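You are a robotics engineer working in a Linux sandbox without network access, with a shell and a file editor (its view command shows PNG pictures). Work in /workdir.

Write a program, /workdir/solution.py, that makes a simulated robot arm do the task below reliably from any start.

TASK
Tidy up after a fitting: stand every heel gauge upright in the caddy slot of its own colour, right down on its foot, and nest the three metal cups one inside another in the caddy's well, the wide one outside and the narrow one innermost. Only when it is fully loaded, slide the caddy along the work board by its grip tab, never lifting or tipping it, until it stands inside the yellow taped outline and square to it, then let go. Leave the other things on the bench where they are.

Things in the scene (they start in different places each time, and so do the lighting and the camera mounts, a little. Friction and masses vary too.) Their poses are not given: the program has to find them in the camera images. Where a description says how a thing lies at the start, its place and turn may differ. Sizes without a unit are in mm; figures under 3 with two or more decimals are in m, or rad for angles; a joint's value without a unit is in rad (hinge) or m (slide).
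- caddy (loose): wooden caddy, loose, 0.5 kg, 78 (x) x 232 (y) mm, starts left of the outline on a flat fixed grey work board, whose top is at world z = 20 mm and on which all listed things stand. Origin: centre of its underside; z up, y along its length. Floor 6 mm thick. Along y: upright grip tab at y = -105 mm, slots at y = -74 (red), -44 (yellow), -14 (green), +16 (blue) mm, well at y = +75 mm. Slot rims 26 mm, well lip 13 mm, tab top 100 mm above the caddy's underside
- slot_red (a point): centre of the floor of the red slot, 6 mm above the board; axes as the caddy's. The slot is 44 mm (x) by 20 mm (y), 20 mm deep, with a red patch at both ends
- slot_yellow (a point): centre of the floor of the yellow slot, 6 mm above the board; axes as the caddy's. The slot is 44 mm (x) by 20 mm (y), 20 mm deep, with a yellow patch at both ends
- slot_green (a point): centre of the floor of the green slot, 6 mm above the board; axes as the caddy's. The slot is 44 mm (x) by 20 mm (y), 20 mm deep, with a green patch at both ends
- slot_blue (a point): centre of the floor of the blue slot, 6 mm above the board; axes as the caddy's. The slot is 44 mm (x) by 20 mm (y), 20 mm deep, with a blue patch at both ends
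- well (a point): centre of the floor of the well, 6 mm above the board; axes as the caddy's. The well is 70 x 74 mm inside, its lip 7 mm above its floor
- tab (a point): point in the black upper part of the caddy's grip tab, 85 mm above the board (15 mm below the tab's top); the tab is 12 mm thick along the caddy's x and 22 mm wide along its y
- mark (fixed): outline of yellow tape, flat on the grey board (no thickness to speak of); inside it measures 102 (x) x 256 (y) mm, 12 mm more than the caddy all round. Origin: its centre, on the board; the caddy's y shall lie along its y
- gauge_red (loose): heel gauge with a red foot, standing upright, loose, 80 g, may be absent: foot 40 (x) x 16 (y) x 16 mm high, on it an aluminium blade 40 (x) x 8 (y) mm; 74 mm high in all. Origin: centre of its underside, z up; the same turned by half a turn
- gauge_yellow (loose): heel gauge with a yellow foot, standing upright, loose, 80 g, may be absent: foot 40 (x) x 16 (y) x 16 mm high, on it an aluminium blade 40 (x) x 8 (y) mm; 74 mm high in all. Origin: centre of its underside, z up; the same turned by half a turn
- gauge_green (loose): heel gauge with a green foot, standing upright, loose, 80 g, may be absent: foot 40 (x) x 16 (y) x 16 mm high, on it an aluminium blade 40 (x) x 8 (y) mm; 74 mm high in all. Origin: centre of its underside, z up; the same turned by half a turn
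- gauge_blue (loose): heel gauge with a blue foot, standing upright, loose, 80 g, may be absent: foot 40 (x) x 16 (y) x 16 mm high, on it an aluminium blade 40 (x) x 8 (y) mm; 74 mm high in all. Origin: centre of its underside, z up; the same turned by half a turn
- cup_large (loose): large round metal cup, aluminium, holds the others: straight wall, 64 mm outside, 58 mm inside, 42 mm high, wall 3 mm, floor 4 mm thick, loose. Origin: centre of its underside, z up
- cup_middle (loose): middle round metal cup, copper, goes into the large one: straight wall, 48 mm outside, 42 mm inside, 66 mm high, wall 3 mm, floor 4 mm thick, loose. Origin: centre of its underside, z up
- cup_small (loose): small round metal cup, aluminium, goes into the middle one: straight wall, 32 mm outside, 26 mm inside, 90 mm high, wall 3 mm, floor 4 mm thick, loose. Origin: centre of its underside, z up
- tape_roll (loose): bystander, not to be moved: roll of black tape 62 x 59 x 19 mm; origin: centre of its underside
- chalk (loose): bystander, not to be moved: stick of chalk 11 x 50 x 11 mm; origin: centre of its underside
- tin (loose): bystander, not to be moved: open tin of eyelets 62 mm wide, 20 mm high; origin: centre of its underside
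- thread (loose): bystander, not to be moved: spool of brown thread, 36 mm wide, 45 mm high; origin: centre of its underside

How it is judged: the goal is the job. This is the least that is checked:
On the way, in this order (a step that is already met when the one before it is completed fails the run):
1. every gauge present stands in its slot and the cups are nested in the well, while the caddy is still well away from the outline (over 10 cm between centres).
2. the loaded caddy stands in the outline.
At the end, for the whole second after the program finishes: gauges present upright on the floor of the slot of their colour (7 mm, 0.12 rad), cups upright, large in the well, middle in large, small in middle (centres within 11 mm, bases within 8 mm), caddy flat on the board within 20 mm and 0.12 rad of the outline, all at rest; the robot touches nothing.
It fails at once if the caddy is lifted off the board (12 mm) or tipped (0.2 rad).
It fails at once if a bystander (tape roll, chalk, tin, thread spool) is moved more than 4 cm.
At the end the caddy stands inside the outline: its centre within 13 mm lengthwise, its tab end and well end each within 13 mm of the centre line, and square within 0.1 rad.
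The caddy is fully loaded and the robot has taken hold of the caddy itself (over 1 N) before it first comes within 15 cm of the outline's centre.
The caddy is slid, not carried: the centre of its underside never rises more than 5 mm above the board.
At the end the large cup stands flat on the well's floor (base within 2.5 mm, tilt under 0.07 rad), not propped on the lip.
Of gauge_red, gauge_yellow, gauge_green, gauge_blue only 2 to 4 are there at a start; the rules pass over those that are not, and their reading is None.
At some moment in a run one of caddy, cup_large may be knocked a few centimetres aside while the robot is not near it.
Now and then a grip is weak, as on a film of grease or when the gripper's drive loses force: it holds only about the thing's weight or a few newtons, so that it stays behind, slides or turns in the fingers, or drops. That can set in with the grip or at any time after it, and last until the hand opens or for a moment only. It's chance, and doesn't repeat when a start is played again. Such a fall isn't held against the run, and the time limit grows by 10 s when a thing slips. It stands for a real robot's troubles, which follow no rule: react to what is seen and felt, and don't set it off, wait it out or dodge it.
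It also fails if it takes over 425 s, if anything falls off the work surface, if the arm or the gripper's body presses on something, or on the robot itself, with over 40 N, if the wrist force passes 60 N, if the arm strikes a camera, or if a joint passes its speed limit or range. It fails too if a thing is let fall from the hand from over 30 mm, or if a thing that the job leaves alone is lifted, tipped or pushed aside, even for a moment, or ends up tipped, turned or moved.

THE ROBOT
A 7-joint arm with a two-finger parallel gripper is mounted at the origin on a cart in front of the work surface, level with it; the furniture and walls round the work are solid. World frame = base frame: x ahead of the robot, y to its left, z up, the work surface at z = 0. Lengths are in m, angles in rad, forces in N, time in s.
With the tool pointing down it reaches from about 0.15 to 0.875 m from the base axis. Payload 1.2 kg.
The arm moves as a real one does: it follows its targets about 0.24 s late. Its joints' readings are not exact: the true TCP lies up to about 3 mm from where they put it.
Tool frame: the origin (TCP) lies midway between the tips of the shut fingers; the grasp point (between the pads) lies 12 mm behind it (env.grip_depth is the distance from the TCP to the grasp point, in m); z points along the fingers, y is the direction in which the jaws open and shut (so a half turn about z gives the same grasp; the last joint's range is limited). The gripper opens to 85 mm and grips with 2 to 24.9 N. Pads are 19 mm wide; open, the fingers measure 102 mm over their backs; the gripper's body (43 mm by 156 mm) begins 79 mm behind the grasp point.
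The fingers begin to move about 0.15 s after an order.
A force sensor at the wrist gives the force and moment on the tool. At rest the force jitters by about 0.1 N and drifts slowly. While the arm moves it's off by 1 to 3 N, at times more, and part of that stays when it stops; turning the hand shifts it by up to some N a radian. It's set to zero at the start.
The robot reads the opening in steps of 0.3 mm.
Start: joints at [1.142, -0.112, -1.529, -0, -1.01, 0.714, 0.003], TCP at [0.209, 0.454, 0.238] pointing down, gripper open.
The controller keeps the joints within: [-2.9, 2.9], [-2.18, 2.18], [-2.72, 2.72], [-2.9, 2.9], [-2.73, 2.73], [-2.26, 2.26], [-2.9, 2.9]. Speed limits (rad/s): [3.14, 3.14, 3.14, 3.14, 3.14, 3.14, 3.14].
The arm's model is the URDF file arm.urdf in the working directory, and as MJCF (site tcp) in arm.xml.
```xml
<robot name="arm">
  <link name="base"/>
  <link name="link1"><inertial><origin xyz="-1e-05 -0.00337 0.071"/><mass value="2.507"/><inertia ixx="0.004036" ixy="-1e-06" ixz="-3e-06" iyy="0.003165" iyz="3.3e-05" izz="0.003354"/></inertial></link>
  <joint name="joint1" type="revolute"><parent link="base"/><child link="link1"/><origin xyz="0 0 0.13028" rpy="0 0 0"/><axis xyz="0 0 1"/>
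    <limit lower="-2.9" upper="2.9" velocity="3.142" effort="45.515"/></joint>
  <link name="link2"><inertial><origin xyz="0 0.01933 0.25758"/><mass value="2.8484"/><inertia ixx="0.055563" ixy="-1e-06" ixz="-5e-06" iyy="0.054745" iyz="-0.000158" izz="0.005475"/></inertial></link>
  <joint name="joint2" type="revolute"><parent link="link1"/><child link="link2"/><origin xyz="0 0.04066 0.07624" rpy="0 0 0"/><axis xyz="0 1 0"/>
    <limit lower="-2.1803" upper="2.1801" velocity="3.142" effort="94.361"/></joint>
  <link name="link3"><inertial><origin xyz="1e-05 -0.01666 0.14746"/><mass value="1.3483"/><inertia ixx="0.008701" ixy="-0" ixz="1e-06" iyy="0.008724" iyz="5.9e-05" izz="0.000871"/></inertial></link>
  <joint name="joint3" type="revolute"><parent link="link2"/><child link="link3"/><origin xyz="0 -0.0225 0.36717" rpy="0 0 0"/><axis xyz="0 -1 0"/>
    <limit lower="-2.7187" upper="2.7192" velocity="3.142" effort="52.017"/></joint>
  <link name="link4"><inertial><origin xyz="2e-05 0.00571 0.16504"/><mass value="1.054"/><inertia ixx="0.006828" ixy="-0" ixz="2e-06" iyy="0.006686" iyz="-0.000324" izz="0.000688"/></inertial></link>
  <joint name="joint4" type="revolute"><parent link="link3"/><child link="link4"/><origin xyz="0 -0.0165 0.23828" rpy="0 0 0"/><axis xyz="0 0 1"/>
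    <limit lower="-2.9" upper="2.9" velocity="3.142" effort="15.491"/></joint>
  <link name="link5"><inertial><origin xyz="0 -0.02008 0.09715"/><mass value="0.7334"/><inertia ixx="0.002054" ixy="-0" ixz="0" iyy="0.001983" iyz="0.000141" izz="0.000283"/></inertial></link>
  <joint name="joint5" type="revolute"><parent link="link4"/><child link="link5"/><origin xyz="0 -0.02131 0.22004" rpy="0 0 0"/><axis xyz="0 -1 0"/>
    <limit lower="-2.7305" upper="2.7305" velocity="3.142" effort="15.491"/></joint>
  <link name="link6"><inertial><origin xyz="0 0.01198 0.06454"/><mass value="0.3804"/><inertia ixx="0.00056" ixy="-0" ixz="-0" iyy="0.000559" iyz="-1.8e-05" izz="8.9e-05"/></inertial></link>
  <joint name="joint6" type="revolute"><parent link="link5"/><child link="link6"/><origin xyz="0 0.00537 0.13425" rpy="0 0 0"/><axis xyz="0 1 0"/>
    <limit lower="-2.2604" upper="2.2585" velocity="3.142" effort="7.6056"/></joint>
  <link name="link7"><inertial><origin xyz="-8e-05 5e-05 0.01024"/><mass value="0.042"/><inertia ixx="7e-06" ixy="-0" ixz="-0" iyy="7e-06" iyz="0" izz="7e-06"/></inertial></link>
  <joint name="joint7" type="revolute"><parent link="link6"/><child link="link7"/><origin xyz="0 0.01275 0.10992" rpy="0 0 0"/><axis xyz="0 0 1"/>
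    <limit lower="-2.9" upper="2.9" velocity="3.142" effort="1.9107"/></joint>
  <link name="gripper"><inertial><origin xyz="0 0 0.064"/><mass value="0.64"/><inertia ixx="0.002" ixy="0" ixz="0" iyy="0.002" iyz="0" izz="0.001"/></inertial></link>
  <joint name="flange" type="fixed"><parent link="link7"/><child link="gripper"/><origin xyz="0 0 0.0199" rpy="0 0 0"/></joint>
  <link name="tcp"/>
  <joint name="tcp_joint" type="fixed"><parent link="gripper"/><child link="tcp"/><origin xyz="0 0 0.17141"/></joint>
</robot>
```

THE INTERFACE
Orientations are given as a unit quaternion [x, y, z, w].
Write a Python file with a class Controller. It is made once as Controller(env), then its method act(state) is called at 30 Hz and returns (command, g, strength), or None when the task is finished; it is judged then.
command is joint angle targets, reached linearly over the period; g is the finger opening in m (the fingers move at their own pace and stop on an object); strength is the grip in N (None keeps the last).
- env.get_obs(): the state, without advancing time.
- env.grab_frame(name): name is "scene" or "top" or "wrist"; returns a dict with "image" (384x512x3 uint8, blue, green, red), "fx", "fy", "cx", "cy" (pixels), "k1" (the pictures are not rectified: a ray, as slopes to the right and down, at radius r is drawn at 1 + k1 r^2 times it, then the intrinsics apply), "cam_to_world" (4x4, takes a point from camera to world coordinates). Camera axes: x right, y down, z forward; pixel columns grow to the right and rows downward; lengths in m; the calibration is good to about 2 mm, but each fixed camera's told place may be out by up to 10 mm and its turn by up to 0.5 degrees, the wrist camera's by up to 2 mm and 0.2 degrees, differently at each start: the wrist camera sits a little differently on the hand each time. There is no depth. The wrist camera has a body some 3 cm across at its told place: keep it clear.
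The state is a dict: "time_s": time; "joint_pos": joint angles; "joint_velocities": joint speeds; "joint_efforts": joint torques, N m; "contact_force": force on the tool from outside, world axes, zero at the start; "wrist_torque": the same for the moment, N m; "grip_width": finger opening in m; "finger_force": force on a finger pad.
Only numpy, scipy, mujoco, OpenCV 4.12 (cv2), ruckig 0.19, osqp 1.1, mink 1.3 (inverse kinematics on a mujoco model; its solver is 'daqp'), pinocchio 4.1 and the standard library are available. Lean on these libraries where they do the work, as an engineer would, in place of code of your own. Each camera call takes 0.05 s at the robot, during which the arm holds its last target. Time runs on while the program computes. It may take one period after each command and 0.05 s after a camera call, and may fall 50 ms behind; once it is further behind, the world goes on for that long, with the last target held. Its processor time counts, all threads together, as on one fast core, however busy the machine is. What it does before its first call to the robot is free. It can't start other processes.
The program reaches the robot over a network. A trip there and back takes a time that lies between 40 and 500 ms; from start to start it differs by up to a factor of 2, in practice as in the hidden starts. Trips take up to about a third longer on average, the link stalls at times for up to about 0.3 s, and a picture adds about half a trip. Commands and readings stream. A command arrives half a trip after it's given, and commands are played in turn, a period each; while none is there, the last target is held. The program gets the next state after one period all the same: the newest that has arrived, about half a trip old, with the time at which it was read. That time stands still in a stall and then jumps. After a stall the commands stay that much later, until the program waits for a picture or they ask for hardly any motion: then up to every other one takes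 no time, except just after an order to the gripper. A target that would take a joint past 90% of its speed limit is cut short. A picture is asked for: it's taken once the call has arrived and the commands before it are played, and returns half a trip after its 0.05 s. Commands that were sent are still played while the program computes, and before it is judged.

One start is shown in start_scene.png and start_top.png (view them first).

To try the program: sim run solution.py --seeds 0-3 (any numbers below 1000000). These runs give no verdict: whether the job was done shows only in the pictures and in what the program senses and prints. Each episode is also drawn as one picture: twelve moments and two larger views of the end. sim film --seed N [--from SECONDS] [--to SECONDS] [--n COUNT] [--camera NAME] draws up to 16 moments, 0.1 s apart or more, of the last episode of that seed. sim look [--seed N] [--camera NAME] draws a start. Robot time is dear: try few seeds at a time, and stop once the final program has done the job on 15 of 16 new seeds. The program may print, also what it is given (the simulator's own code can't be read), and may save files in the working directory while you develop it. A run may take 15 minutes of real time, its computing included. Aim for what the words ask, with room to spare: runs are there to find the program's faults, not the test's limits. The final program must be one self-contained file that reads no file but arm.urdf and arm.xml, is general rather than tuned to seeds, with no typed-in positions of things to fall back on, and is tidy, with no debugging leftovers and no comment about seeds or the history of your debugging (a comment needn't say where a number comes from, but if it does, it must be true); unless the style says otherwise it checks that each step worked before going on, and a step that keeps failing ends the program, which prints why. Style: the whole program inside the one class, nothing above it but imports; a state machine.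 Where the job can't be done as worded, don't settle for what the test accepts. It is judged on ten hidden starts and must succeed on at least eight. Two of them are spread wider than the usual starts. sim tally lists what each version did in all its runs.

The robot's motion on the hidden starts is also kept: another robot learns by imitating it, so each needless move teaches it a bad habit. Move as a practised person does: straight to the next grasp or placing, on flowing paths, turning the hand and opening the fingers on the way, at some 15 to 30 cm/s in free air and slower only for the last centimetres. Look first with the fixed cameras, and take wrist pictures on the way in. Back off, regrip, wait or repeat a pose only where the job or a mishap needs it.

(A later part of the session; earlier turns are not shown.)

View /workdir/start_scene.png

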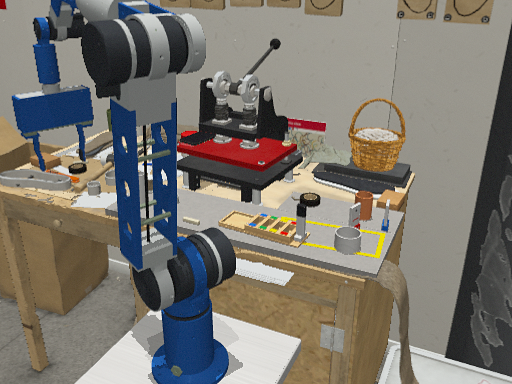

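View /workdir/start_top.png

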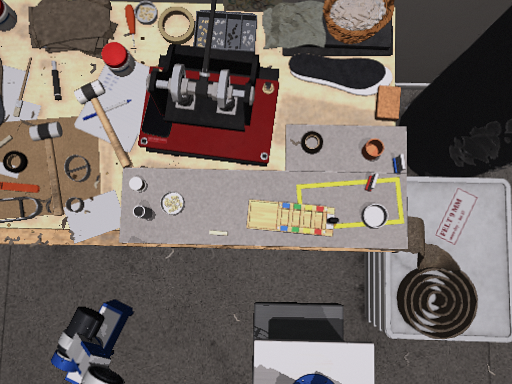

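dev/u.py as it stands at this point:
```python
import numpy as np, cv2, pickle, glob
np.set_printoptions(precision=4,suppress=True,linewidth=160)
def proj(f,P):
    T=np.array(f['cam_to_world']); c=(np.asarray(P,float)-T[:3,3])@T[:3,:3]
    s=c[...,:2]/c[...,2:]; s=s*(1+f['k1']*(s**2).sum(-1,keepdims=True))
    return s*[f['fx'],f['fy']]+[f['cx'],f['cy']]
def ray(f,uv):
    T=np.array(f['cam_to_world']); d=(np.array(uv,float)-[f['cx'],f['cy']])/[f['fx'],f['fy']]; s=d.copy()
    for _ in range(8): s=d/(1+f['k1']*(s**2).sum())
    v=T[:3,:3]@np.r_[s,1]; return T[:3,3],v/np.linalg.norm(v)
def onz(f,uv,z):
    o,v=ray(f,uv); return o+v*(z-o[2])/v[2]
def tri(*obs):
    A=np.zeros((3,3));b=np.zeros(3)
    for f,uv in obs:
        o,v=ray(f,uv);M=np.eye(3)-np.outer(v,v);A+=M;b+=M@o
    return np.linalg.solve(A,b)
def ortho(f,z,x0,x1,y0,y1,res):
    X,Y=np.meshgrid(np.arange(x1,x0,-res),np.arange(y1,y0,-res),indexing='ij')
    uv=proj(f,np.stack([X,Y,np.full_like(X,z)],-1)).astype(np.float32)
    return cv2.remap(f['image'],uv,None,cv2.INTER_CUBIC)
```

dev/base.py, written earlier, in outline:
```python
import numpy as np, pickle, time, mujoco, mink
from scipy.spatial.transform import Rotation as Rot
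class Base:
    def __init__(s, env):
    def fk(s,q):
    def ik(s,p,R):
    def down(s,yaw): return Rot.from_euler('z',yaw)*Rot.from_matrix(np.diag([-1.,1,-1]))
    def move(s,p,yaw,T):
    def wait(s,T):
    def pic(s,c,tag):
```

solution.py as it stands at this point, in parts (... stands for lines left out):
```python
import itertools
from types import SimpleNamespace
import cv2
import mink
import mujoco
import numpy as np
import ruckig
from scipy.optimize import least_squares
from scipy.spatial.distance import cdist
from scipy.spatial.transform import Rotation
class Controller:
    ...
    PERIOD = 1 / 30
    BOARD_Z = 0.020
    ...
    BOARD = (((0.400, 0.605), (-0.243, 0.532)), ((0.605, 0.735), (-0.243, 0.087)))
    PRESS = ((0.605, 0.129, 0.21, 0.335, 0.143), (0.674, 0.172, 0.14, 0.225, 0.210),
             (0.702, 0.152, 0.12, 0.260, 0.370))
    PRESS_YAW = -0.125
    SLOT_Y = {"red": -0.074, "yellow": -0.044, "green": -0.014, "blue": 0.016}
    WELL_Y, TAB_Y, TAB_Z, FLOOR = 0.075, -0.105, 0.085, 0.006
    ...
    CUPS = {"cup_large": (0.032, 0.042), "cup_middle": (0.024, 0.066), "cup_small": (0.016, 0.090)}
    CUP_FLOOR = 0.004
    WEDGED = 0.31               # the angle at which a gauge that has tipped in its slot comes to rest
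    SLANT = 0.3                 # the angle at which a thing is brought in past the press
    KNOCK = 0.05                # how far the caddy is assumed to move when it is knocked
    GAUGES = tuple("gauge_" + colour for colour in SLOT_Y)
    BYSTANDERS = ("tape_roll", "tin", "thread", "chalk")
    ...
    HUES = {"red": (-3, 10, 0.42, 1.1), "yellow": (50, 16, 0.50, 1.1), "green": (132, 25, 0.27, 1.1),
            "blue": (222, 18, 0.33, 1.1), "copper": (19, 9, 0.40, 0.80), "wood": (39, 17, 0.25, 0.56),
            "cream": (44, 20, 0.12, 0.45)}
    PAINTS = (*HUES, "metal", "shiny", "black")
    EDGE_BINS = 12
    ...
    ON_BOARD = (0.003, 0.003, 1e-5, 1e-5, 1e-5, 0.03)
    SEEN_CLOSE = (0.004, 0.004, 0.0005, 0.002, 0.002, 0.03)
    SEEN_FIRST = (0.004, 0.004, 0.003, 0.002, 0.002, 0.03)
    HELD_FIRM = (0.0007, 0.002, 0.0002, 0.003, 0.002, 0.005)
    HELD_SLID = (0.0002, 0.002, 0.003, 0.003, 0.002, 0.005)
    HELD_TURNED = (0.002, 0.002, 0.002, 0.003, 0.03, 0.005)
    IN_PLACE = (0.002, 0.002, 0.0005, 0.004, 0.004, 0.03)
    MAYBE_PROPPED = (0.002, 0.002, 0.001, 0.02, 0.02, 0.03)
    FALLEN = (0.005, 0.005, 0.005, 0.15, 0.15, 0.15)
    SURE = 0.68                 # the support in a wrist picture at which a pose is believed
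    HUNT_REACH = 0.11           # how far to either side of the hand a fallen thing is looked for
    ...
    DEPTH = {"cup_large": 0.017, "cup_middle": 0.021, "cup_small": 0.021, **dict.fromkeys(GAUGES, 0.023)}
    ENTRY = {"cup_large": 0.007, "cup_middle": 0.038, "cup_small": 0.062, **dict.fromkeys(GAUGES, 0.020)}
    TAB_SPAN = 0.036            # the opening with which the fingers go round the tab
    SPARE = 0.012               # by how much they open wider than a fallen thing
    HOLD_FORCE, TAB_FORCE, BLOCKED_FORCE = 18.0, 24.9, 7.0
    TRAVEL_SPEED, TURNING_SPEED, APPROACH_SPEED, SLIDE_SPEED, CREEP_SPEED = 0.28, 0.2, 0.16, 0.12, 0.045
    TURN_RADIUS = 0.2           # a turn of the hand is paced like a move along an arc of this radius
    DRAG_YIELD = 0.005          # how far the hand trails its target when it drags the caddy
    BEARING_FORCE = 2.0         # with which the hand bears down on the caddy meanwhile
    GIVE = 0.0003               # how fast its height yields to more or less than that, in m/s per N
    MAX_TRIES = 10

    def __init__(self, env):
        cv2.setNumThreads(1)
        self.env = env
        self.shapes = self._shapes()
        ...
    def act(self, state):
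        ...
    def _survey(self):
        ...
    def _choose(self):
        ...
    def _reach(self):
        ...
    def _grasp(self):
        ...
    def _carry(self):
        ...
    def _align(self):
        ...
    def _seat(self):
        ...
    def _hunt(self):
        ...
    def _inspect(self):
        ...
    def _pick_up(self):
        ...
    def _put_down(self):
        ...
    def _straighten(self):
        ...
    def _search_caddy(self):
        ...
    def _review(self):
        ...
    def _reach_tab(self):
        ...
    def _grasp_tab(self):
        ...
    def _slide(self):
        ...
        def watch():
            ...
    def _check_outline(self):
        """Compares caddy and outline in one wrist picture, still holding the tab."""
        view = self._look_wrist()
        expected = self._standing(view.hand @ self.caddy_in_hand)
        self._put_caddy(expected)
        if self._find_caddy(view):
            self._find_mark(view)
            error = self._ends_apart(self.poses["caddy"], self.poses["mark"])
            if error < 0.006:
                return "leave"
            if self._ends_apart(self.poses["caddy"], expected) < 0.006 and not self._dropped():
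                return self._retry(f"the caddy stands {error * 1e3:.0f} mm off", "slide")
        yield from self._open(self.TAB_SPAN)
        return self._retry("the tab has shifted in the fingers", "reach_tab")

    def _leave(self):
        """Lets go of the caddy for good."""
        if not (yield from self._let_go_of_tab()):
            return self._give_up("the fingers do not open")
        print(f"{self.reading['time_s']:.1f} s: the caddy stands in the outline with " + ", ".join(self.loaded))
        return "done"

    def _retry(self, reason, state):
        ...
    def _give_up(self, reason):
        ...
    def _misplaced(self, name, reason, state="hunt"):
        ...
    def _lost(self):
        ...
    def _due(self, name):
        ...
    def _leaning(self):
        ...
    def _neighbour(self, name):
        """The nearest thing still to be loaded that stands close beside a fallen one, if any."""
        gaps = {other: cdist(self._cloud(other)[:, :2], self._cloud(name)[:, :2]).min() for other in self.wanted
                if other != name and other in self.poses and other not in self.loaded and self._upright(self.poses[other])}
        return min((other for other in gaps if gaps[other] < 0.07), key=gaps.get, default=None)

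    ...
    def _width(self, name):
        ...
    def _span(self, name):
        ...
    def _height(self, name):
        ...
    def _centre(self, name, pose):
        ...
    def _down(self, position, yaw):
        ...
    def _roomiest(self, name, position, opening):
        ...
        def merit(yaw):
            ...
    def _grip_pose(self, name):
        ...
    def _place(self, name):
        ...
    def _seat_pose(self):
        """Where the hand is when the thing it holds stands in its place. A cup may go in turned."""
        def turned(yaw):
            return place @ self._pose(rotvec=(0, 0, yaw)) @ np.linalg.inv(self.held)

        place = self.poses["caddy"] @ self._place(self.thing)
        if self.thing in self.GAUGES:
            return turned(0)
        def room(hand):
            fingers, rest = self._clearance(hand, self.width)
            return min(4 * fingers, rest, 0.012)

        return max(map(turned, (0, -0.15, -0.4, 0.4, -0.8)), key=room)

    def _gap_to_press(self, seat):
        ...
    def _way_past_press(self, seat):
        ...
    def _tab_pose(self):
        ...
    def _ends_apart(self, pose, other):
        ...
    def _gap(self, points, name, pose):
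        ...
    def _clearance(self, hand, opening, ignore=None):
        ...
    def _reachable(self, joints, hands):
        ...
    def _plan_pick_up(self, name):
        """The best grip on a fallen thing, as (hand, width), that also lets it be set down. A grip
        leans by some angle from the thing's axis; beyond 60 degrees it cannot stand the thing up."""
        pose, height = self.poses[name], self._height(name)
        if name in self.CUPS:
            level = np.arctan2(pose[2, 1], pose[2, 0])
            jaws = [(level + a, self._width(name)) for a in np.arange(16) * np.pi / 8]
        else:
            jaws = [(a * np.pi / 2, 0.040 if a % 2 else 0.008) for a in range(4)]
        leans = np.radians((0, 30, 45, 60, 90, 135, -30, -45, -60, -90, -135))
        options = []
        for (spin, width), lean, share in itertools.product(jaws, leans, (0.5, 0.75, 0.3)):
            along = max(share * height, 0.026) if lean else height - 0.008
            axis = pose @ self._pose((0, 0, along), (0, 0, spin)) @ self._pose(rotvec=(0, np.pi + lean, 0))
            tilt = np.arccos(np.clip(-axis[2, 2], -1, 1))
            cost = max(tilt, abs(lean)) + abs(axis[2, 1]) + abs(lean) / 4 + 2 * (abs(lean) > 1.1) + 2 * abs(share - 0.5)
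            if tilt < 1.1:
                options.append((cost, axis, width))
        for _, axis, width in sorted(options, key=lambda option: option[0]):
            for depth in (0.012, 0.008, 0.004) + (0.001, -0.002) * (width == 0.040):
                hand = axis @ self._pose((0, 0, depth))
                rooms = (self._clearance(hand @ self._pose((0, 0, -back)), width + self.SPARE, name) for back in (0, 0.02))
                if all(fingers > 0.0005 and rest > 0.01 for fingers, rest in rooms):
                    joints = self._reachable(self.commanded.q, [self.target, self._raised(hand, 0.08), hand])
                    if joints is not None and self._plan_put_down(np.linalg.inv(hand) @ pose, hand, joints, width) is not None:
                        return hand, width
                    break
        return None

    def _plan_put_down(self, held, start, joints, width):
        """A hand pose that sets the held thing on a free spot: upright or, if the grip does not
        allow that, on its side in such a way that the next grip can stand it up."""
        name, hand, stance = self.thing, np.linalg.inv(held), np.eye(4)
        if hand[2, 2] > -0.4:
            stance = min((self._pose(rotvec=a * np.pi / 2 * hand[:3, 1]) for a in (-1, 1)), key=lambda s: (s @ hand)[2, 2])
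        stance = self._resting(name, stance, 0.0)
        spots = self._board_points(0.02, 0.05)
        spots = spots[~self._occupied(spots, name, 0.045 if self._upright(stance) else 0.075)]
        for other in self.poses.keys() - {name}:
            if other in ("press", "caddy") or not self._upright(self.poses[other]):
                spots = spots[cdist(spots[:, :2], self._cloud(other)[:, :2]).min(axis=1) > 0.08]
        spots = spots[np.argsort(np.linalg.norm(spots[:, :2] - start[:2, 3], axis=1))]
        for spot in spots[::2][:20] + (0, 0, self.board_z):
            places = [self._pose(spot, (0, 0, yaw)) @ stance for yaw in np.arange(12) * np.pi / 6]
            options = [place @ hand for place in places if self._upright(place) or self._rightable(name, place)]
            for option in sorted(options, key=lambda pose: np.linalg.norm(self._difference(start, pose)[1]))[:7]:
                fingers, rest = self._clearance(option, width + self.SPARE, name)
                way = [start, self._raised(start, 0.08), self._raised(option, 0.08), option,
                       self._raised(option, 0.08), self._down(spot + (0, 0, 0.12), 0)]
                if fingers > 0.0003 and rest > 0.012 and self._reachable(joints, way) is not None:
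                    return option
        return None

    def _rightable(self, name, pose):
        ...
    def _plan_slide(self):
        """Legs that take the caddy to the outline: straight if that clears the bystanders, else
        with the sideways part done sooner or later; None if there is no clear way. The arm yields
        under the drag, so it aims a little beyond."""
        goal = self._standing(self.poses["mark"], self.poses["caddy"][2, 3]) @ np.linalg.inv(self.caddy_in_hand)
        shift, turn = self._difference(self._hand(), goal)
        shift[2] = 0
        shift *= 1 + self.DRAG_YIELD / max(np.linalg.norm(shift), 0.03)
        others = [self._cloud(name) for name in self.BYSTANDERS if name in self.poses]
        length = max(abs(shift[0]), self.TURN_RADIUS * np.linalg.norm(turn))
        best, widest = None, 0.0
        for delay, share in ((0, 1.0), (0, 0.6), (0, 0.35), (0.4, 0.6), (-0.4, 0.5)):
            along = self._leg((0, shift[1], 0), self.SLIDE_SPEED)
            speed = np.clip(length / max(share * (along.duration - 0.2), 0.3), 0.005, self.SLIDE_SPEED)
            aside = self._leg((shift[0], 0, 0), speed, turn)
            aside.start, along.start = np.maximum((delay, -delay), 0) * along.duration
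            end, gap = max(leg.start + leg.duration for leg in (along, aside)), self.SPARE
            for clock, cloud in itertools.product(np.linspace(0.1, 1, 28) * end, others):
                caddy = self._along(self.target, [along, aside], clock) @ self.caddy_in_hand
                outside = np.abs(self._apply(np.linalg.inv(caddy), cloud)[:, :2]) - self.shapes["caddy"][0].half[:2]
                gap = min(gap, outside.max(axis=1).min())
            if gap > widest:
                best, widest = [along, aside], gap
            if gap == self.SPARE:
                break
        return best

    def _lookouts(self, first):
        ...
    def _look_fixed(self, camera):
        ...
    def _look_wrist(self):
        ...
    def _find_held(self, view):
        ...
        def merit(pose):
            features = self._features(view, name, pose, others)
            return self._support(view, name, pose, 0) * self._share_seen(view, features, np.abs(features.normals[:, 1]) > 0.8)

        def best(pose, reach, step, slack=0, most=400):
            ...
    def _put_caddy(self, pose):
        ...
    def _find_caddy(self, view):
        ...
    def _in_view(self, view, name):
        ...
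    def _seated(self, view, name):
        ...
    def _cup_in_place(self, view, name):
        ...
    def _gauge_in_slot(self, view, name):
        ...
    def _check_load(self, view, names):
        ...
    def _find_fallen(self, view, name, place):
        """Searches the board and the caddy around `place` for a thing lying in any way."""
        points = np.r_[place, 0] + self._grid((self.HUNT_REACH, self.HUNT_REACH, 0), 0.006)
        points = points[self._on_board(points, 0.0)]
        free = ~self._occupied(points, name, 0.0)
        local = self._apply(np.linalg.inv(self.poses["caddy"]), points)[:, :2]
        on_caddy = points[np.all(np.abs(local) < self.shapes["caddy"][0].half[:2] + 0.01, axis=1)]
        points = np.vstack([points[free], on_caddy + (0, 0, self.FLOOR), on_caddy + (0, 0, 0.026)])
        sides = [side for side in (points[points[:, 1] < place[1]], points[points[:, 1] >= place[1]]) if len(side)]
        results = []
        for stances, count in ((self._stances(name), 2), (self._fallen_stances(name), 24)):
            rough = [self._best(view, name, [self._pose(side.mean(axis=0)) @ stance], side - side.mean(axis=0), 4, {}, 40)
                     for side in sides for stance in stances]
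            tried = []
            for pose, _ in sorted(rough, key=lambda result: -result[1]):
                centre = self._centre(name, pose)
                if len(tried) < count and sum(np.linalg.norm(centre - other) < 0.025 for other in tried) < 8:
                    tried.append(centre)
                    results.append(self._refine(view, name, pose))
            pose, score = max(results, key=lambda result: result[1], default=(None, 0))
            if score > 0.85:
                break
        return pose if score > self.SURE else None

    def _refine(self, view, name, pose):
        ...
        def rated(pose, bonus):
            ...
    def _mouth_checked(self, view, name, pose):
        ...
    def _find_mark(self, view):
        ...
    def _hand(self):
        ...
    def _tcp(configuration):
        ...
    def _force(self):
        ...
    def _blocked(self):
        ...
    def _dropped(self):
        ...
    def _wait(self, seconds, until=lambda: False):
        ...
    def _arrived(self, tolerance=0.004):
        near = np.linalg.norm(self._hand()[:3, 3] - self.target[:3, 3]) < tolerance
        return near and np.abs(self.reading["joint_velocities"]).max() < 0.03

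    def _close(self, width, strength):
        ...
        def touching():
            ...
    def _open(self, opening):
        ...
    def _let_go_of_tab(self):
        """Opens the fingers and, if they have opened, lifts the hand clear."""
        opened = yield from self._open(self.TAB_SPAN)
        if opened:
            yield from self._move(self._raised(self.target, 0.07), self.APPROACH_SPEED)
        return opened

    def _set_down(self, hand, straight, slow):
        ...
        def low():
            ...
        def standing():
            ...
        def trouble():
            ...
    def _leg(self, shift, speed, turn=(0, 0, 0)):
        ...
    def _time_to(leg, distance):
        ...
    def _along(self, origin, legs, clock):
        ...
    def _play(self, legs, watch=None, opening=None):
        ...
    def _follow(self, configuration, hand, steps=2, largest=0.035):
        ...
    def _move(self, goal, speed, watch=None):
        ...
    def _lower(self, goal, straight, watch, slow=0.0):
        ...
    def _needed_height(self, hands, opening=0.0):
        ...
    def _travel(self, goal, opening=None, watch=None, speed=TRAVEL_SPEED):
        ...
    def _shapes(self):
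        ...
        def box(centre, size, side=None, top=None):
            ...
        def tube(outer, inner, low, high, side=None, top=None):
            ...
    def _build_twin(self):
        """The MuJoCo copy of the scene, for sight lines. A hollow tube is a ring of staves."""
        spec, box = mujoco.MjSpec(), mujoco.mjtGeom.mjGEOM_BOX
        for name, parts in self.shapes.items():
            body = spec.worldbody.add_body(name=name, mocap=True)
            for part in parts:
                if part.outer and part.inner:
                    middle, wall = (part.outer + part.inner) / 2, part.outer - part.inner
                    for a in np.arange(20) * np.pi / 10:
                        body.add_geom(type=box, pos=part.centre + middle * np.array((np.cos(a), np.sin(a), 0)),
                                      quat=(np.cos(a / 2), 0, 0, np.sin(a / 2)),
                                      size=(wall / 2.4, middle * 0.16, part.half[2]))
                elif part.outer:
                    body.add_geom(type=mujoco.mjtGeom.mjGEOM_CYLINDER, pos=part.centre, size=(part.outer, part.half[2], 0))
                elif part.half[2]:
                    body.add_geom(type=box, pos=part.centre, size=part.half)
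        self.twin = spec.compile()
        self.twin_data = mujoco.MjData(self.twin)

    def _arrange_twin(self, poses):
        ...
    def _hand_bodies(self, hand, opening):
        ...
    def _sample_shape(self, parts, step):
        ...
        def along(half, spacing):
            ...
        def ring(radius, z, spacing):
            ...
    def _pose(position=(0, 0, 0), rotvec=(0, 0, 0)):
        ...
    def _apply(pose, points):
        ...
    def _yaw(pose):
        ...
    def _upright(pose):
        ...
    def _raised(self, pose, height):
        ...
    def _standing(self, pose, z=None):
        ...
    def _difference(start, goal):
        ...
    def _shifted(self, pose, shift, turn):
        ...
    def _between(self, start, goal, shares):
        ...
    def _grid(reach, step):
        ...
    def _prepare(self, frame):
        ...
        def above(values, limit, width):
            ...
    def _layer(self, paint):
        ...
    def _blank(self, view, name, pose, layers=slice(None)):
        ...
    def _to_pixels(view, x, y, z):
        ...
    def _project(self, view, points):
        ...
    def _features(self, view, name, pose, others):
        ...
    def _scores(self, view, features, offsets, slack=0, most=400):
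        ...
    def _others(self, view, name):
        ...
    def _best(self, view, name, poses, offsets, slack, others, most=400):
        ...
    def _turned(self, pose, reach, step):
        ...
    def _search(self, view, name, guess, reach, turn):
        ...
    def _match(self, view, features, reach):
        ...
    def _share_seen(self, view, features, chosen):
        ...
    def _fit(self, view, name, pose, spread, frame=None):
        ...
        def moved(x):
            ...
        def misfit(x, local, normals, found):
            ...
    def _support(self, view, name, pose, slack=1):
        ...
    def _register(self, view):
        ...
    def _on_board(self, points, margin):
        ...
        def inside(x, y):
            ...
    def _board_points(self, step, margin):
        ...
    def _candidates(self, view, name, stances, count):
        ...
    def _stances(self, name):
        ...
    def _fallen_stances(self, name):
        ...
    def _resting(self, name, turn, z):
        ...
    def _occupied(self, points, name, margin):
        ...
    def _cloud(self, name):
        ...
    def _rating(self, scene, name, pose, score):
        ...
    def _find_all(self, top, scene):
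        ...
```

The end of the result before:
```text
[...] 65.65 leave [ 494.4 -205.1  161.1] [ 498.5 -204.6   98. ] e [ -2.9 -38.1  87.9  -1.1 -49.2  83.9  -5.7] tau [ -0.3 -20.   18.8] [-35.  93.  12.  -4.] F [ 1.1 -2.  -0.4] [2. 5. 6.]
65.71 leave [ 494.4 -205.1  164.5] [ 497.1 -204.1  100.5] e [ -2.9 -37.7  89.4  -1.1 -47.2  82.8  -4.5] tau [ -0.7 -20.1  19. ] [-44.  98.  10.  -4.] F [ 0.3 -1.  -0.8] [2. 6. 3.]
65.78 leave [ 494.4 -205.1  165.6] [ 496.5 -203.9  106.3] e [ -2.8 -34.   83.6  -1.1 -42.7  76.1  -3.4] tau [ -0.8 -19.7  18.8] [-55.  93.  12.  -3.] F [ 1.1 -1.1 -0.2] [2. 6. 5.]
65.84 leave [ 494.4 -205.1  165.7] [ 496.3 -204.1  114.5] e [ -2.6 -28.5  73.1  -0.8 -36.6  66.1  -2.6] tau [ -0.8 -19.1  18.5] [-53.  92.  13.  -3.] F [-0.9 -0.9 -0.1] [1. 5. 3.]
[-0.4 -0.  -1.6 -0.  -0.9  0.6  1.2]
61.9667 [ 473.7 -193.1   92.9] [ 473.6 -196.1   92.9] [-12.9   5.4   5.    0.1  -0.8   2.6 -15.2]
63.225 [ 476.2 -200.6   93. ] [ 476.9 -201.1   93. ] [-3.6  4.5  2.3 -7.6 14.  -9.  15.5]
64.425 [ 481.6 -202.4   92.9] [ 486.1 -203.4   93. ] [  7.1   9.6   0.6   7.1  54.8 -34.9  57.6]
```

```bash
cd /workdir && python - <<'E'
import sys; sys.path.insert(0,'dev')
from u import *
from base import Base
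B=Base(None)
np.set_printoptions(precision=1,suppress=True,linewidth=250)
for f in sorted(glob.glob('data/run_*.pkl')):
    o=pickle.load(open(f,'rb'))
    P=[p for p in o['pics'] if p['state']=='check_outline']
    if not P: continue
    print(f)
    t0=P[0]['obs']['time_s']
    L=[l for l in o['log'] if l['time_s']>t0-0.1]
    for p in P: print('   pic %.2f'%p['obs']['time_s'],((p['cam_to_world']@np.linalg.inv(p['mount']))[:3,3]-p['target'][:3,3])*1e3)
    for l in L[::4]:
        if l['state']=='leave' and l['grip_width']<.03:
            print('   %.2f %-5s'%(l['time_s'],l['state'][:5]),(B.fk(l['joint_pos'])[:3,3]-l['target'][:3,3])*1e3,'e',(l['q']-l['joint_pos'])*1e3,'F',l['contact_force'],'w %.0f'%(l['grip_width']*1e3))
E
```

```text
data/run_1799228203_e8de.pkl
   pic 111.93 [-0.5  4.2  0.3]
   112.07 leave [-0.5  2.8  0.3] e [-2.6  3.6  3.2 -2.4  0.5 -0.4 -1.8] F [-0.8  0.3  8.1] w 12
   112.19 leave [-0.5  2.8  0.3] e [-2.6  3.6  3.1 -2.4  0.5 -0.5 -1.7] F [-0.7  0.4  8.1] w 12
   112.33 leave [-0.5  2.7  0.3] e [-2.6  3.5  3.1 -2.4  0.6 -0.5 -1.6] F [-0.7  0.4  8.2] w 12
   112.47 leave [-0.5  2.7  0.3] e [-2.6  3.5  3.1 -2.3  0.5 -0.5 -1.6] F [-0.8  0.3  8.1] w 12
   112.59 leave [-0.9 -2.  -2.2] e [ 2.9  0.2  4.6  1.4 -0.3  6.5  6.5] F [-1.3 -4.1  0.7] w 23
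data/run_1799228817_896b.pkl
   pic 108.67 [0.2 4.6 0.3]
   108.81 leave [-0.3  2.8  0.3] e [-2.3  3.7  2.9 -3.2  0.8 -0.2 -1.8] F [3.4 3.4 7.8] w 12
   108.92 leave [-0.3  2.7  0.3] e [-2.2  3.7  2.8 -3.2  0.8 -0.3 -1.6] F [3.6 3.5 7.8] w 12
   109.06 leave [-0.3  2.7  0.3] e [-2.1  3.7  2.8 -3.2  0.8 -0.2 -1.5] F [3.5 3.5 7.7] w 12
   109.20 leave [-0.3  2.7  0.3] e [-2.1  3.6  2.8 -3.2  0.8 -0.3 -1.5] F [3.3 3.3 7.9] w 12
   109.32 leave [-1.1  0.5 -1. ] e [-0.3  2.1  3.6  0.3  1.5  3.   3.6] F [ 2.5  0.2 -0.5] w 15
data/run_1799228817_8a52.pkl
   pic 91.57 [4.1 4.8 0.3]
   pic 92.67 [3.9 0.2 0.4]
   92.85 leave [3.9 0.3 0.4] e [ -0.9  -1.6  -1.9  -3.4  -3.5   4.4 -11. ] F [2.9 2.3 5. ] w 12
   92.98 leave [3.9 0.3 0.4] e [ -0.9  -1.6  -1.9  -3.4  -3.5   4.4 -10.9] F [2.9 2.2 5. ] w 12
   93.11 leave [3.9 0.3 0.3] e [ -0.9  -1.6  -1.9  -3.4  -3.5   4.4 -10.9] F [2.8 2.3 5.1] w 12
   93.22 leave [ 0.  -1.4 -1.7] e [ 1.6 -2.   1.4  1.1 -0.9  3.6  0.7] F [0.4 0.7 0.1] w 20
data/run_1799230876_73c2.pkl
   pic 78.16 [6.  7.1 0.5]
   pic 79.36 [9.7 4.7 0.5]
   pic 80.47 [ 4.3 -0.8  0.3]
   80.64 leave [ 1.4 -1.1  0.3] e [ 0.7  0.1 -0.2  0.2 -2.2  2.2 -0.9] F [ 6.1 -2.9  2.8] w 12
   80.78 leave [ 0.9 -1.1  0.3] e [ 0.7  0.2 -0.2  0.6 -1.5  1.5 -0.6] F [ 6.1 -3.1  2.6] w 12
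   80.92 leave [ 0.5 -1.   0.3] e [ 0.8  0.2 -0.2  0.8 -1.1  1.1 -0.3] F [ 6.  -3.1  2.6] w 12
   81.05 leave [-5.  -0.1 -0.8] e [ 1.6  0.1  0.9  3.3  7.5 -3.1  6.2] F [ 5.  -4.4  1. ] w 19
data/run_1799230876_769b.pkl
   pic 68.13 [-0.5  5.6  0.3]
   68.28 leave [-0.5  4.2  0.3] e [-4.6  4.1  3.5 -3.1  1.3 -1.  -3.9] F [-1.6  5.5  8.2] w 12
   68.42 leave [-0.5  4.1  0.3] e [-4.5  4.   3.4 -3.1  1.3 -1.1 -3.6] F [-1.7  5.5  8.2] w 12
   68.54 leave [-0.5  4.1  0.3] e [-4.5  4.   3.3 -3.1  1.3 -1.1 -3.5] F [-1.6  5.5  8.2] w 12
   68.67 leave [-0.6  1.  -1.1] e [-2.2  2.1  4.   1.   1.1  4.1  5.1] F [-2.6  1.1 -0.1] w 16
data/run_1799230876_7b97.pkl
   pic 67.35 [-0.4 -1.1  0.2]
   pic 68.47 [ 0.8 -0.3  0.1]
   68.63 leave [-0.1 -0.2 -0. ] e [ 0.4 -0.9 -1.  -0.1  0.3 -0.7  0.7] F [ 0.2 -2.6 -5.3] w 12
   68.78 leave [-0.2 -0.2  0. ] e [ 0.4 -0.3 -0.3  0.2  0.2 -0.5  0.5] F [-0.  -2.5 -5.5] w 12
   68.89 leave [-0.2 -0.2  0. ] e [ 0.4 -0.1 -0.1  0.2  0.1 -0.5  0.3] F [-0.1 -2.6 -5.5] w 12
   69.04 leave [1.4 1.8 1.1] e [-1.1  1.6 -0.2 -4.2 -2.1 -1.9 -7.6] F [ 0.4 -2.6 -0.4] w 19
data/run_1799230876_a387.pkl
   pic 60.90 [-5.9 10.7  0.3]
   pic 62.17 [-12.3   6.5   0.3]
   pic 63.38 [-12.    1.8   0.3]
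   63.51 leave [-12.    1.9   0.3] e [  3.5   4.8   1.7   2.4  17.  -14.6  20. ] F [-2.3 -0.5  8.4] w 12
   63.65 leave [-12.    1.9   0.3] e [  3.5   4.8   1.7   2.4  17.1 -14.6  20. ] F [-2.3 -0.6  8.4] w 12
   63.77 leave [-12.    1.9   0.3] e [  3.5   4.8   1.7   2.4  17.  -14.6  20. ] F [-2.3 -0.7  8.5] w 12
   63.91 leave [-11.9   1.8   0.2] e [  3.5   4.8   1.9   2.5  17.3 -13.6  13.1] F [-1.  -0.7  2.9] w 12
   64.03 leave [-7.6  0.1 -2.2] e [ 4.3  2.2  5.2  1.4  8.9 -3.7  7.9] F [ 1.7 -1.  -0.2] w 24
data/run_1799231588_602a.pkl
   pic 72.09 [-0.4  2.4 -0.4]
   72.20 leave [-0.7  1.  -0.5] e [-1.1  0.5  1.3 -0.2  0.8 -0.6  0.2] F [ 2.5 -0.9 -1.2] w 12
   72.33 leave [-0.7  0.8 -0.5] e [-0.7  0.1  0.9 -0.2  0.8 -0.7  0.4] F [ 2.3 -0.7 -1.6] w 12
   72.47 leave [-0.7  0.5 -0.5] e [-0.3 -0.1  0.7 -0.1  0.7 -0.6  0.6] F [ 2.3 -1.1 -1.7] w 12
   72.60 leave [ 1.1 -1.2  0.2] e [ 0.4 -0.1 -0.2  0.9 -1.9  2.1  0.9] F [ 2.9 -3.   0.2] w 15
data/run_1799231588_e214.pkl
   pic 61.97 [-5.8 10.8 -1.7]
   pic 63.23 [-12.6   6.8  -2.1]
   pic 64.42 [-12.8   2.7  -2.7]
   64.58 leave [-6.8  1.5 -2.7] e [ 1.4  1.   5.2  1.2  6.5 -5.8  4.4] F [-3.2 -0.2  3.6] w 12
   64.69 leave [-3.9  0.8 -2.6] e [ 1.  -0.   4.5  0.5  2.7 -2.   2.5] F [-1.6 -1.3  1.3] w 12
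   64.85 leave [-1.8  0.2 -2.1] e [ 1.1 -0.9  3.  -0.4  0.6  0.1  0.9] F [-1.4 -1.  -0.6] w 12
   64.97 leave [-0.8  0.1 -1.9] e [ 0.9 -1.4  2.2 -0.6 -0.3  1.1  0.6] F [-1.3 -0.9 -2.1] w 12
   65.12 leave [ 6.1 -1.4  0.1] e [-1.1 -1.9 -0.8 -1.  -7.7  9.1 -8.4] F [ 1.  -1.1  0.6] w 26
```

```bash
cd /workdir && cat dev/ed.py && python - <<'E'
exec(open('dev/ed.py').read())
rep('''    DRAG_YIELD = 0.005 ''','''    DRAG_YIELD = 0.004 ''')
rep('''    BEARING_FORCE = 2.0 ''','''    BEARING_FORCE = 1.0 ''')
rep('''    GIVE = 0.0003 ''','''    GIVE = 0.0005 ''')
rep('''        """Compares caddy and outline in one wrist picture, still holding the tab."""
''','''        """Finds caddy and outline in one wrist picture, still holding the tab, and compares them
        once the arm has settled."""
''')
rep('''            error = self._ends_apart(self.poses["caddy"], self.poses["mark"])
            if error < 0.006:
                return "leave"
            if self._ends_apart(self.poses["caddy"], expected) < 0.006 and not self._dropped():
''','''            firm = self._ends_apart(self.poses["caddy"], expected) < 0.006
            self.caddy_in_hand = np.linalg.inv(view.hand) @ self.poses["caddy"]
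            yield from self._wait(2.0, lambda: self._still(0.015))
            self._put_caddy(self._standing(self._hand() @ self.caddy_in_hand))
            error = self._ends_apart(self.poses["caddy"], self.poses["mark"])
            if error < 0.006:
                return "leave"
            if firm and not self._dropped():
''')
rep('''        """Lets go of the caddy for good."""
        if not (yield from self._let_go_of_tab()):
            return self._give_up("the fingers do not open")
        print(f"{self.reading['time_s']:.1f} s: the caddy stands in the outline with " + ", ".join(self.loaded))
''','''        """Lets go of the caddy and checks from above that it has stayed in the outline."""
        if not (yield from self._let_go_of_tab()):
            return self._give_up("the fingers do not open")
        view = self._look_wrist()
        if not self._find_caddy(view):
            return self._retry("cannot make out the caddy", "reach_tab")
        self._find_mark(view)
        error = self._ends_apart(self.poses["caddy"], self.poses["mark"])
        if error > 0.009:
            return self._retry(f"the caddy was left {error * 1e3:.0f} mm off", "grasp_tab")
        print(f"{self.reading['time_s']:.1f} s: the caddy stands in the outline, within {error * 1e3:.0f} mm, with "
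              + ", ".join(self.loaded))
''')
rep('''        return near and np.abs(self.reading["joint_velocities"]).max() < 0.03
''','''        return near and self._still(0.03)

    def _still(self, limit):
        return np.abs(self.reading["joint_velocities"]).max() < limit
''')
rep('''        """Opens the fingers and, if they have opened, lifts the hand clear."""
        opened = yield from self._open(self.TAB_SPAN)
''','''        """Stops pulling, opens the fingers and, if they have opened, lifts the hand clear."""
        self.opening = self.TAB_SPAN
        yield from self._move(self._hand(), self.APPROACH_SPEED)
        opened = yield from self._open(self.TAB_SPAN)
''')
rep('''        shift, turn = self._difference(self._hand(), goal)
        shift[2] = 0
''','''        hand = self._hand()
        shift, turn = self._difference(hand, goal)
        shift[2] = 0
''')
rep('''caddy = self._along(self.target, [along, aside], clock) @ self.caddy_in_hand''','''caddy = self._along(hand, [along, aside], clock) @ self.caddy_in_hand''')
# long lines
rep('''        gaps = {other: cdist(self._cloud(other)[:, :2], self._cloud(name)[:, :2]).min() for other in self.wanted
                if other != name and other in self.poses and other not in self.loaded and self._upright(self.poses[other])}
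''','''        waiting = self.poses.keys() & set(self.wanted) - {name, *self.loaded}
        gaps = {other: cdist(self._cloud(other)[:, :2], self._cloud(name)[:, :2]).min()
                for other in waiting if self._upright(self.poses[other])}
''')
rep('''                rooms = (self._clearance(hand @ self._pose((0, 0, -back)), width + self.SPARE, name) for back in (0, 0.02))
                if all(fingers > 0.0005 and rest > 0.01 for fingers, rest in rooms):
                    joints = self._reachable(self.commanded.q, [self.target, self._raised(hand, 0.08), hand])
                    if joints is not None and self._plan_put_down(np.linalg.inv(hand) @ pose, hand, joints, width) is not None:
''','''                rooms = (self._clearance(hand @ self._pose((0, 0, -back)), width + self.SPARE, name)
                         for back in (0, 0.02))
                if all(fingers > 0.0005 and rest > 0.01 for fingers, rest in rooms):
                    joints = self._reachable(self.commanded.q, [self.target, self._raised(hand, 0.08), hand])
                    held = np.linalg.inv(hand) @ pose
                    if joints is not None and self._plan_put_down(held, hand, joints, width) is not None:
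''')
rep('''            stance = min((self._pose(rotvec=a * np.pi / 2 * hand[:3, 1]) for a in (-1, 1)), key=lambda s: (s @ hand)[2, 2])
''','''            sideways = [self._pose(rotvec=a * np.pi / 2 * hand[:3, 1]) for a in (-1, 1)]
            stance = min(sideways, key=lambda turn: (turn @ hand)[2, 2])
''')
rep('''            return self._support(view, name, pose, 0) * self._share_seen(view, features, np.abs(features.normals[:, 1]) > 0.8)
''','''            crosswise = np.abs(features.normals[:, 1]) > 0.8
            return self._support(view, name, pose, 0) * self._share_seen(view, features, crosswise)
''')
rep('''            rough = [self._best(view, name, [self._pose(side.mean(axis=0)) @ stance], side - side.mean(axis=0), 4, {}, 40)
                     for side in sides for stance in stances]
''','''            rough = [self._best(view, name, [self._pose(middle) @ stance], side - middle, 4, {}, 40)
                     for side in sides for middle in [side.mean(axis=0)] for stance in stances]
''')
rep('''                    body.add_geom(type=mujoco.mjtGeom.mjGEOM_CYLINDER, pos=part.centre, size=(part.outer, part.half[2], 0))
''','''                    body.add_geom(type=cylinder, pos=part.centre, size=(part.outer, part.half[2], 0))
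''')
rep('''        spec, box = mujoco.MjSpec(), mujoco.mjtGeom.mjGEOM_BOX
''','''        spec, box, cylinder = mujoco.MjSpec(), mujoco.mjtGeom.mjGEOM_BOX, mujoco.mjtGeom.mjGEOM_CYLINDER
''')
rep('''        def turned(yaw):
            return place @ self._pose(rotvec=(0, 0, yaw)) @ np.linalg.inv(self.held)

        place = self.poses["caddy"] @ self._place(self.thing)
        if self.thing in self.GAUGES:
            return turned(0)
        def room(hand):
            fingers, rest = self._clearance(hand, self.width)
            return min(4 * fingers, rest, 0.012)

        return''','''        def turned(yaw):
            return place @ self._pose(rotvec=(0, 0, yaw)) @ np.linalg.inv(self.held)

        def room(hand):
            fingers, rest = self._clearance(hand, self.width)
            return min(4 * fingers, rest, 0.012)

        place = self.poses["caddy"] @ self._place(self.thing)
        if self.thing in self.GAUGES:
            return turned(0)
        return''')
save()
E
awk 'length>120 {print FNR": "$0}' solution.py; python -c "
print({1:1,2:2,3:3}.keys() & {1,2,5} - {2})"
```

```text
s=open('/workdir/solution.py').read()
def rep(a,b):
    global s
    assert s.count(a)==1,(s.count(a),a); s=s.replace(a,b)
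def between(a,b,new):
    global s
    i=s.index(a); j=s.index(b,i); s=s[:i]+new+s[j:]
def save(): open('/workdir/solution.py','w').write(s)
{1}
```

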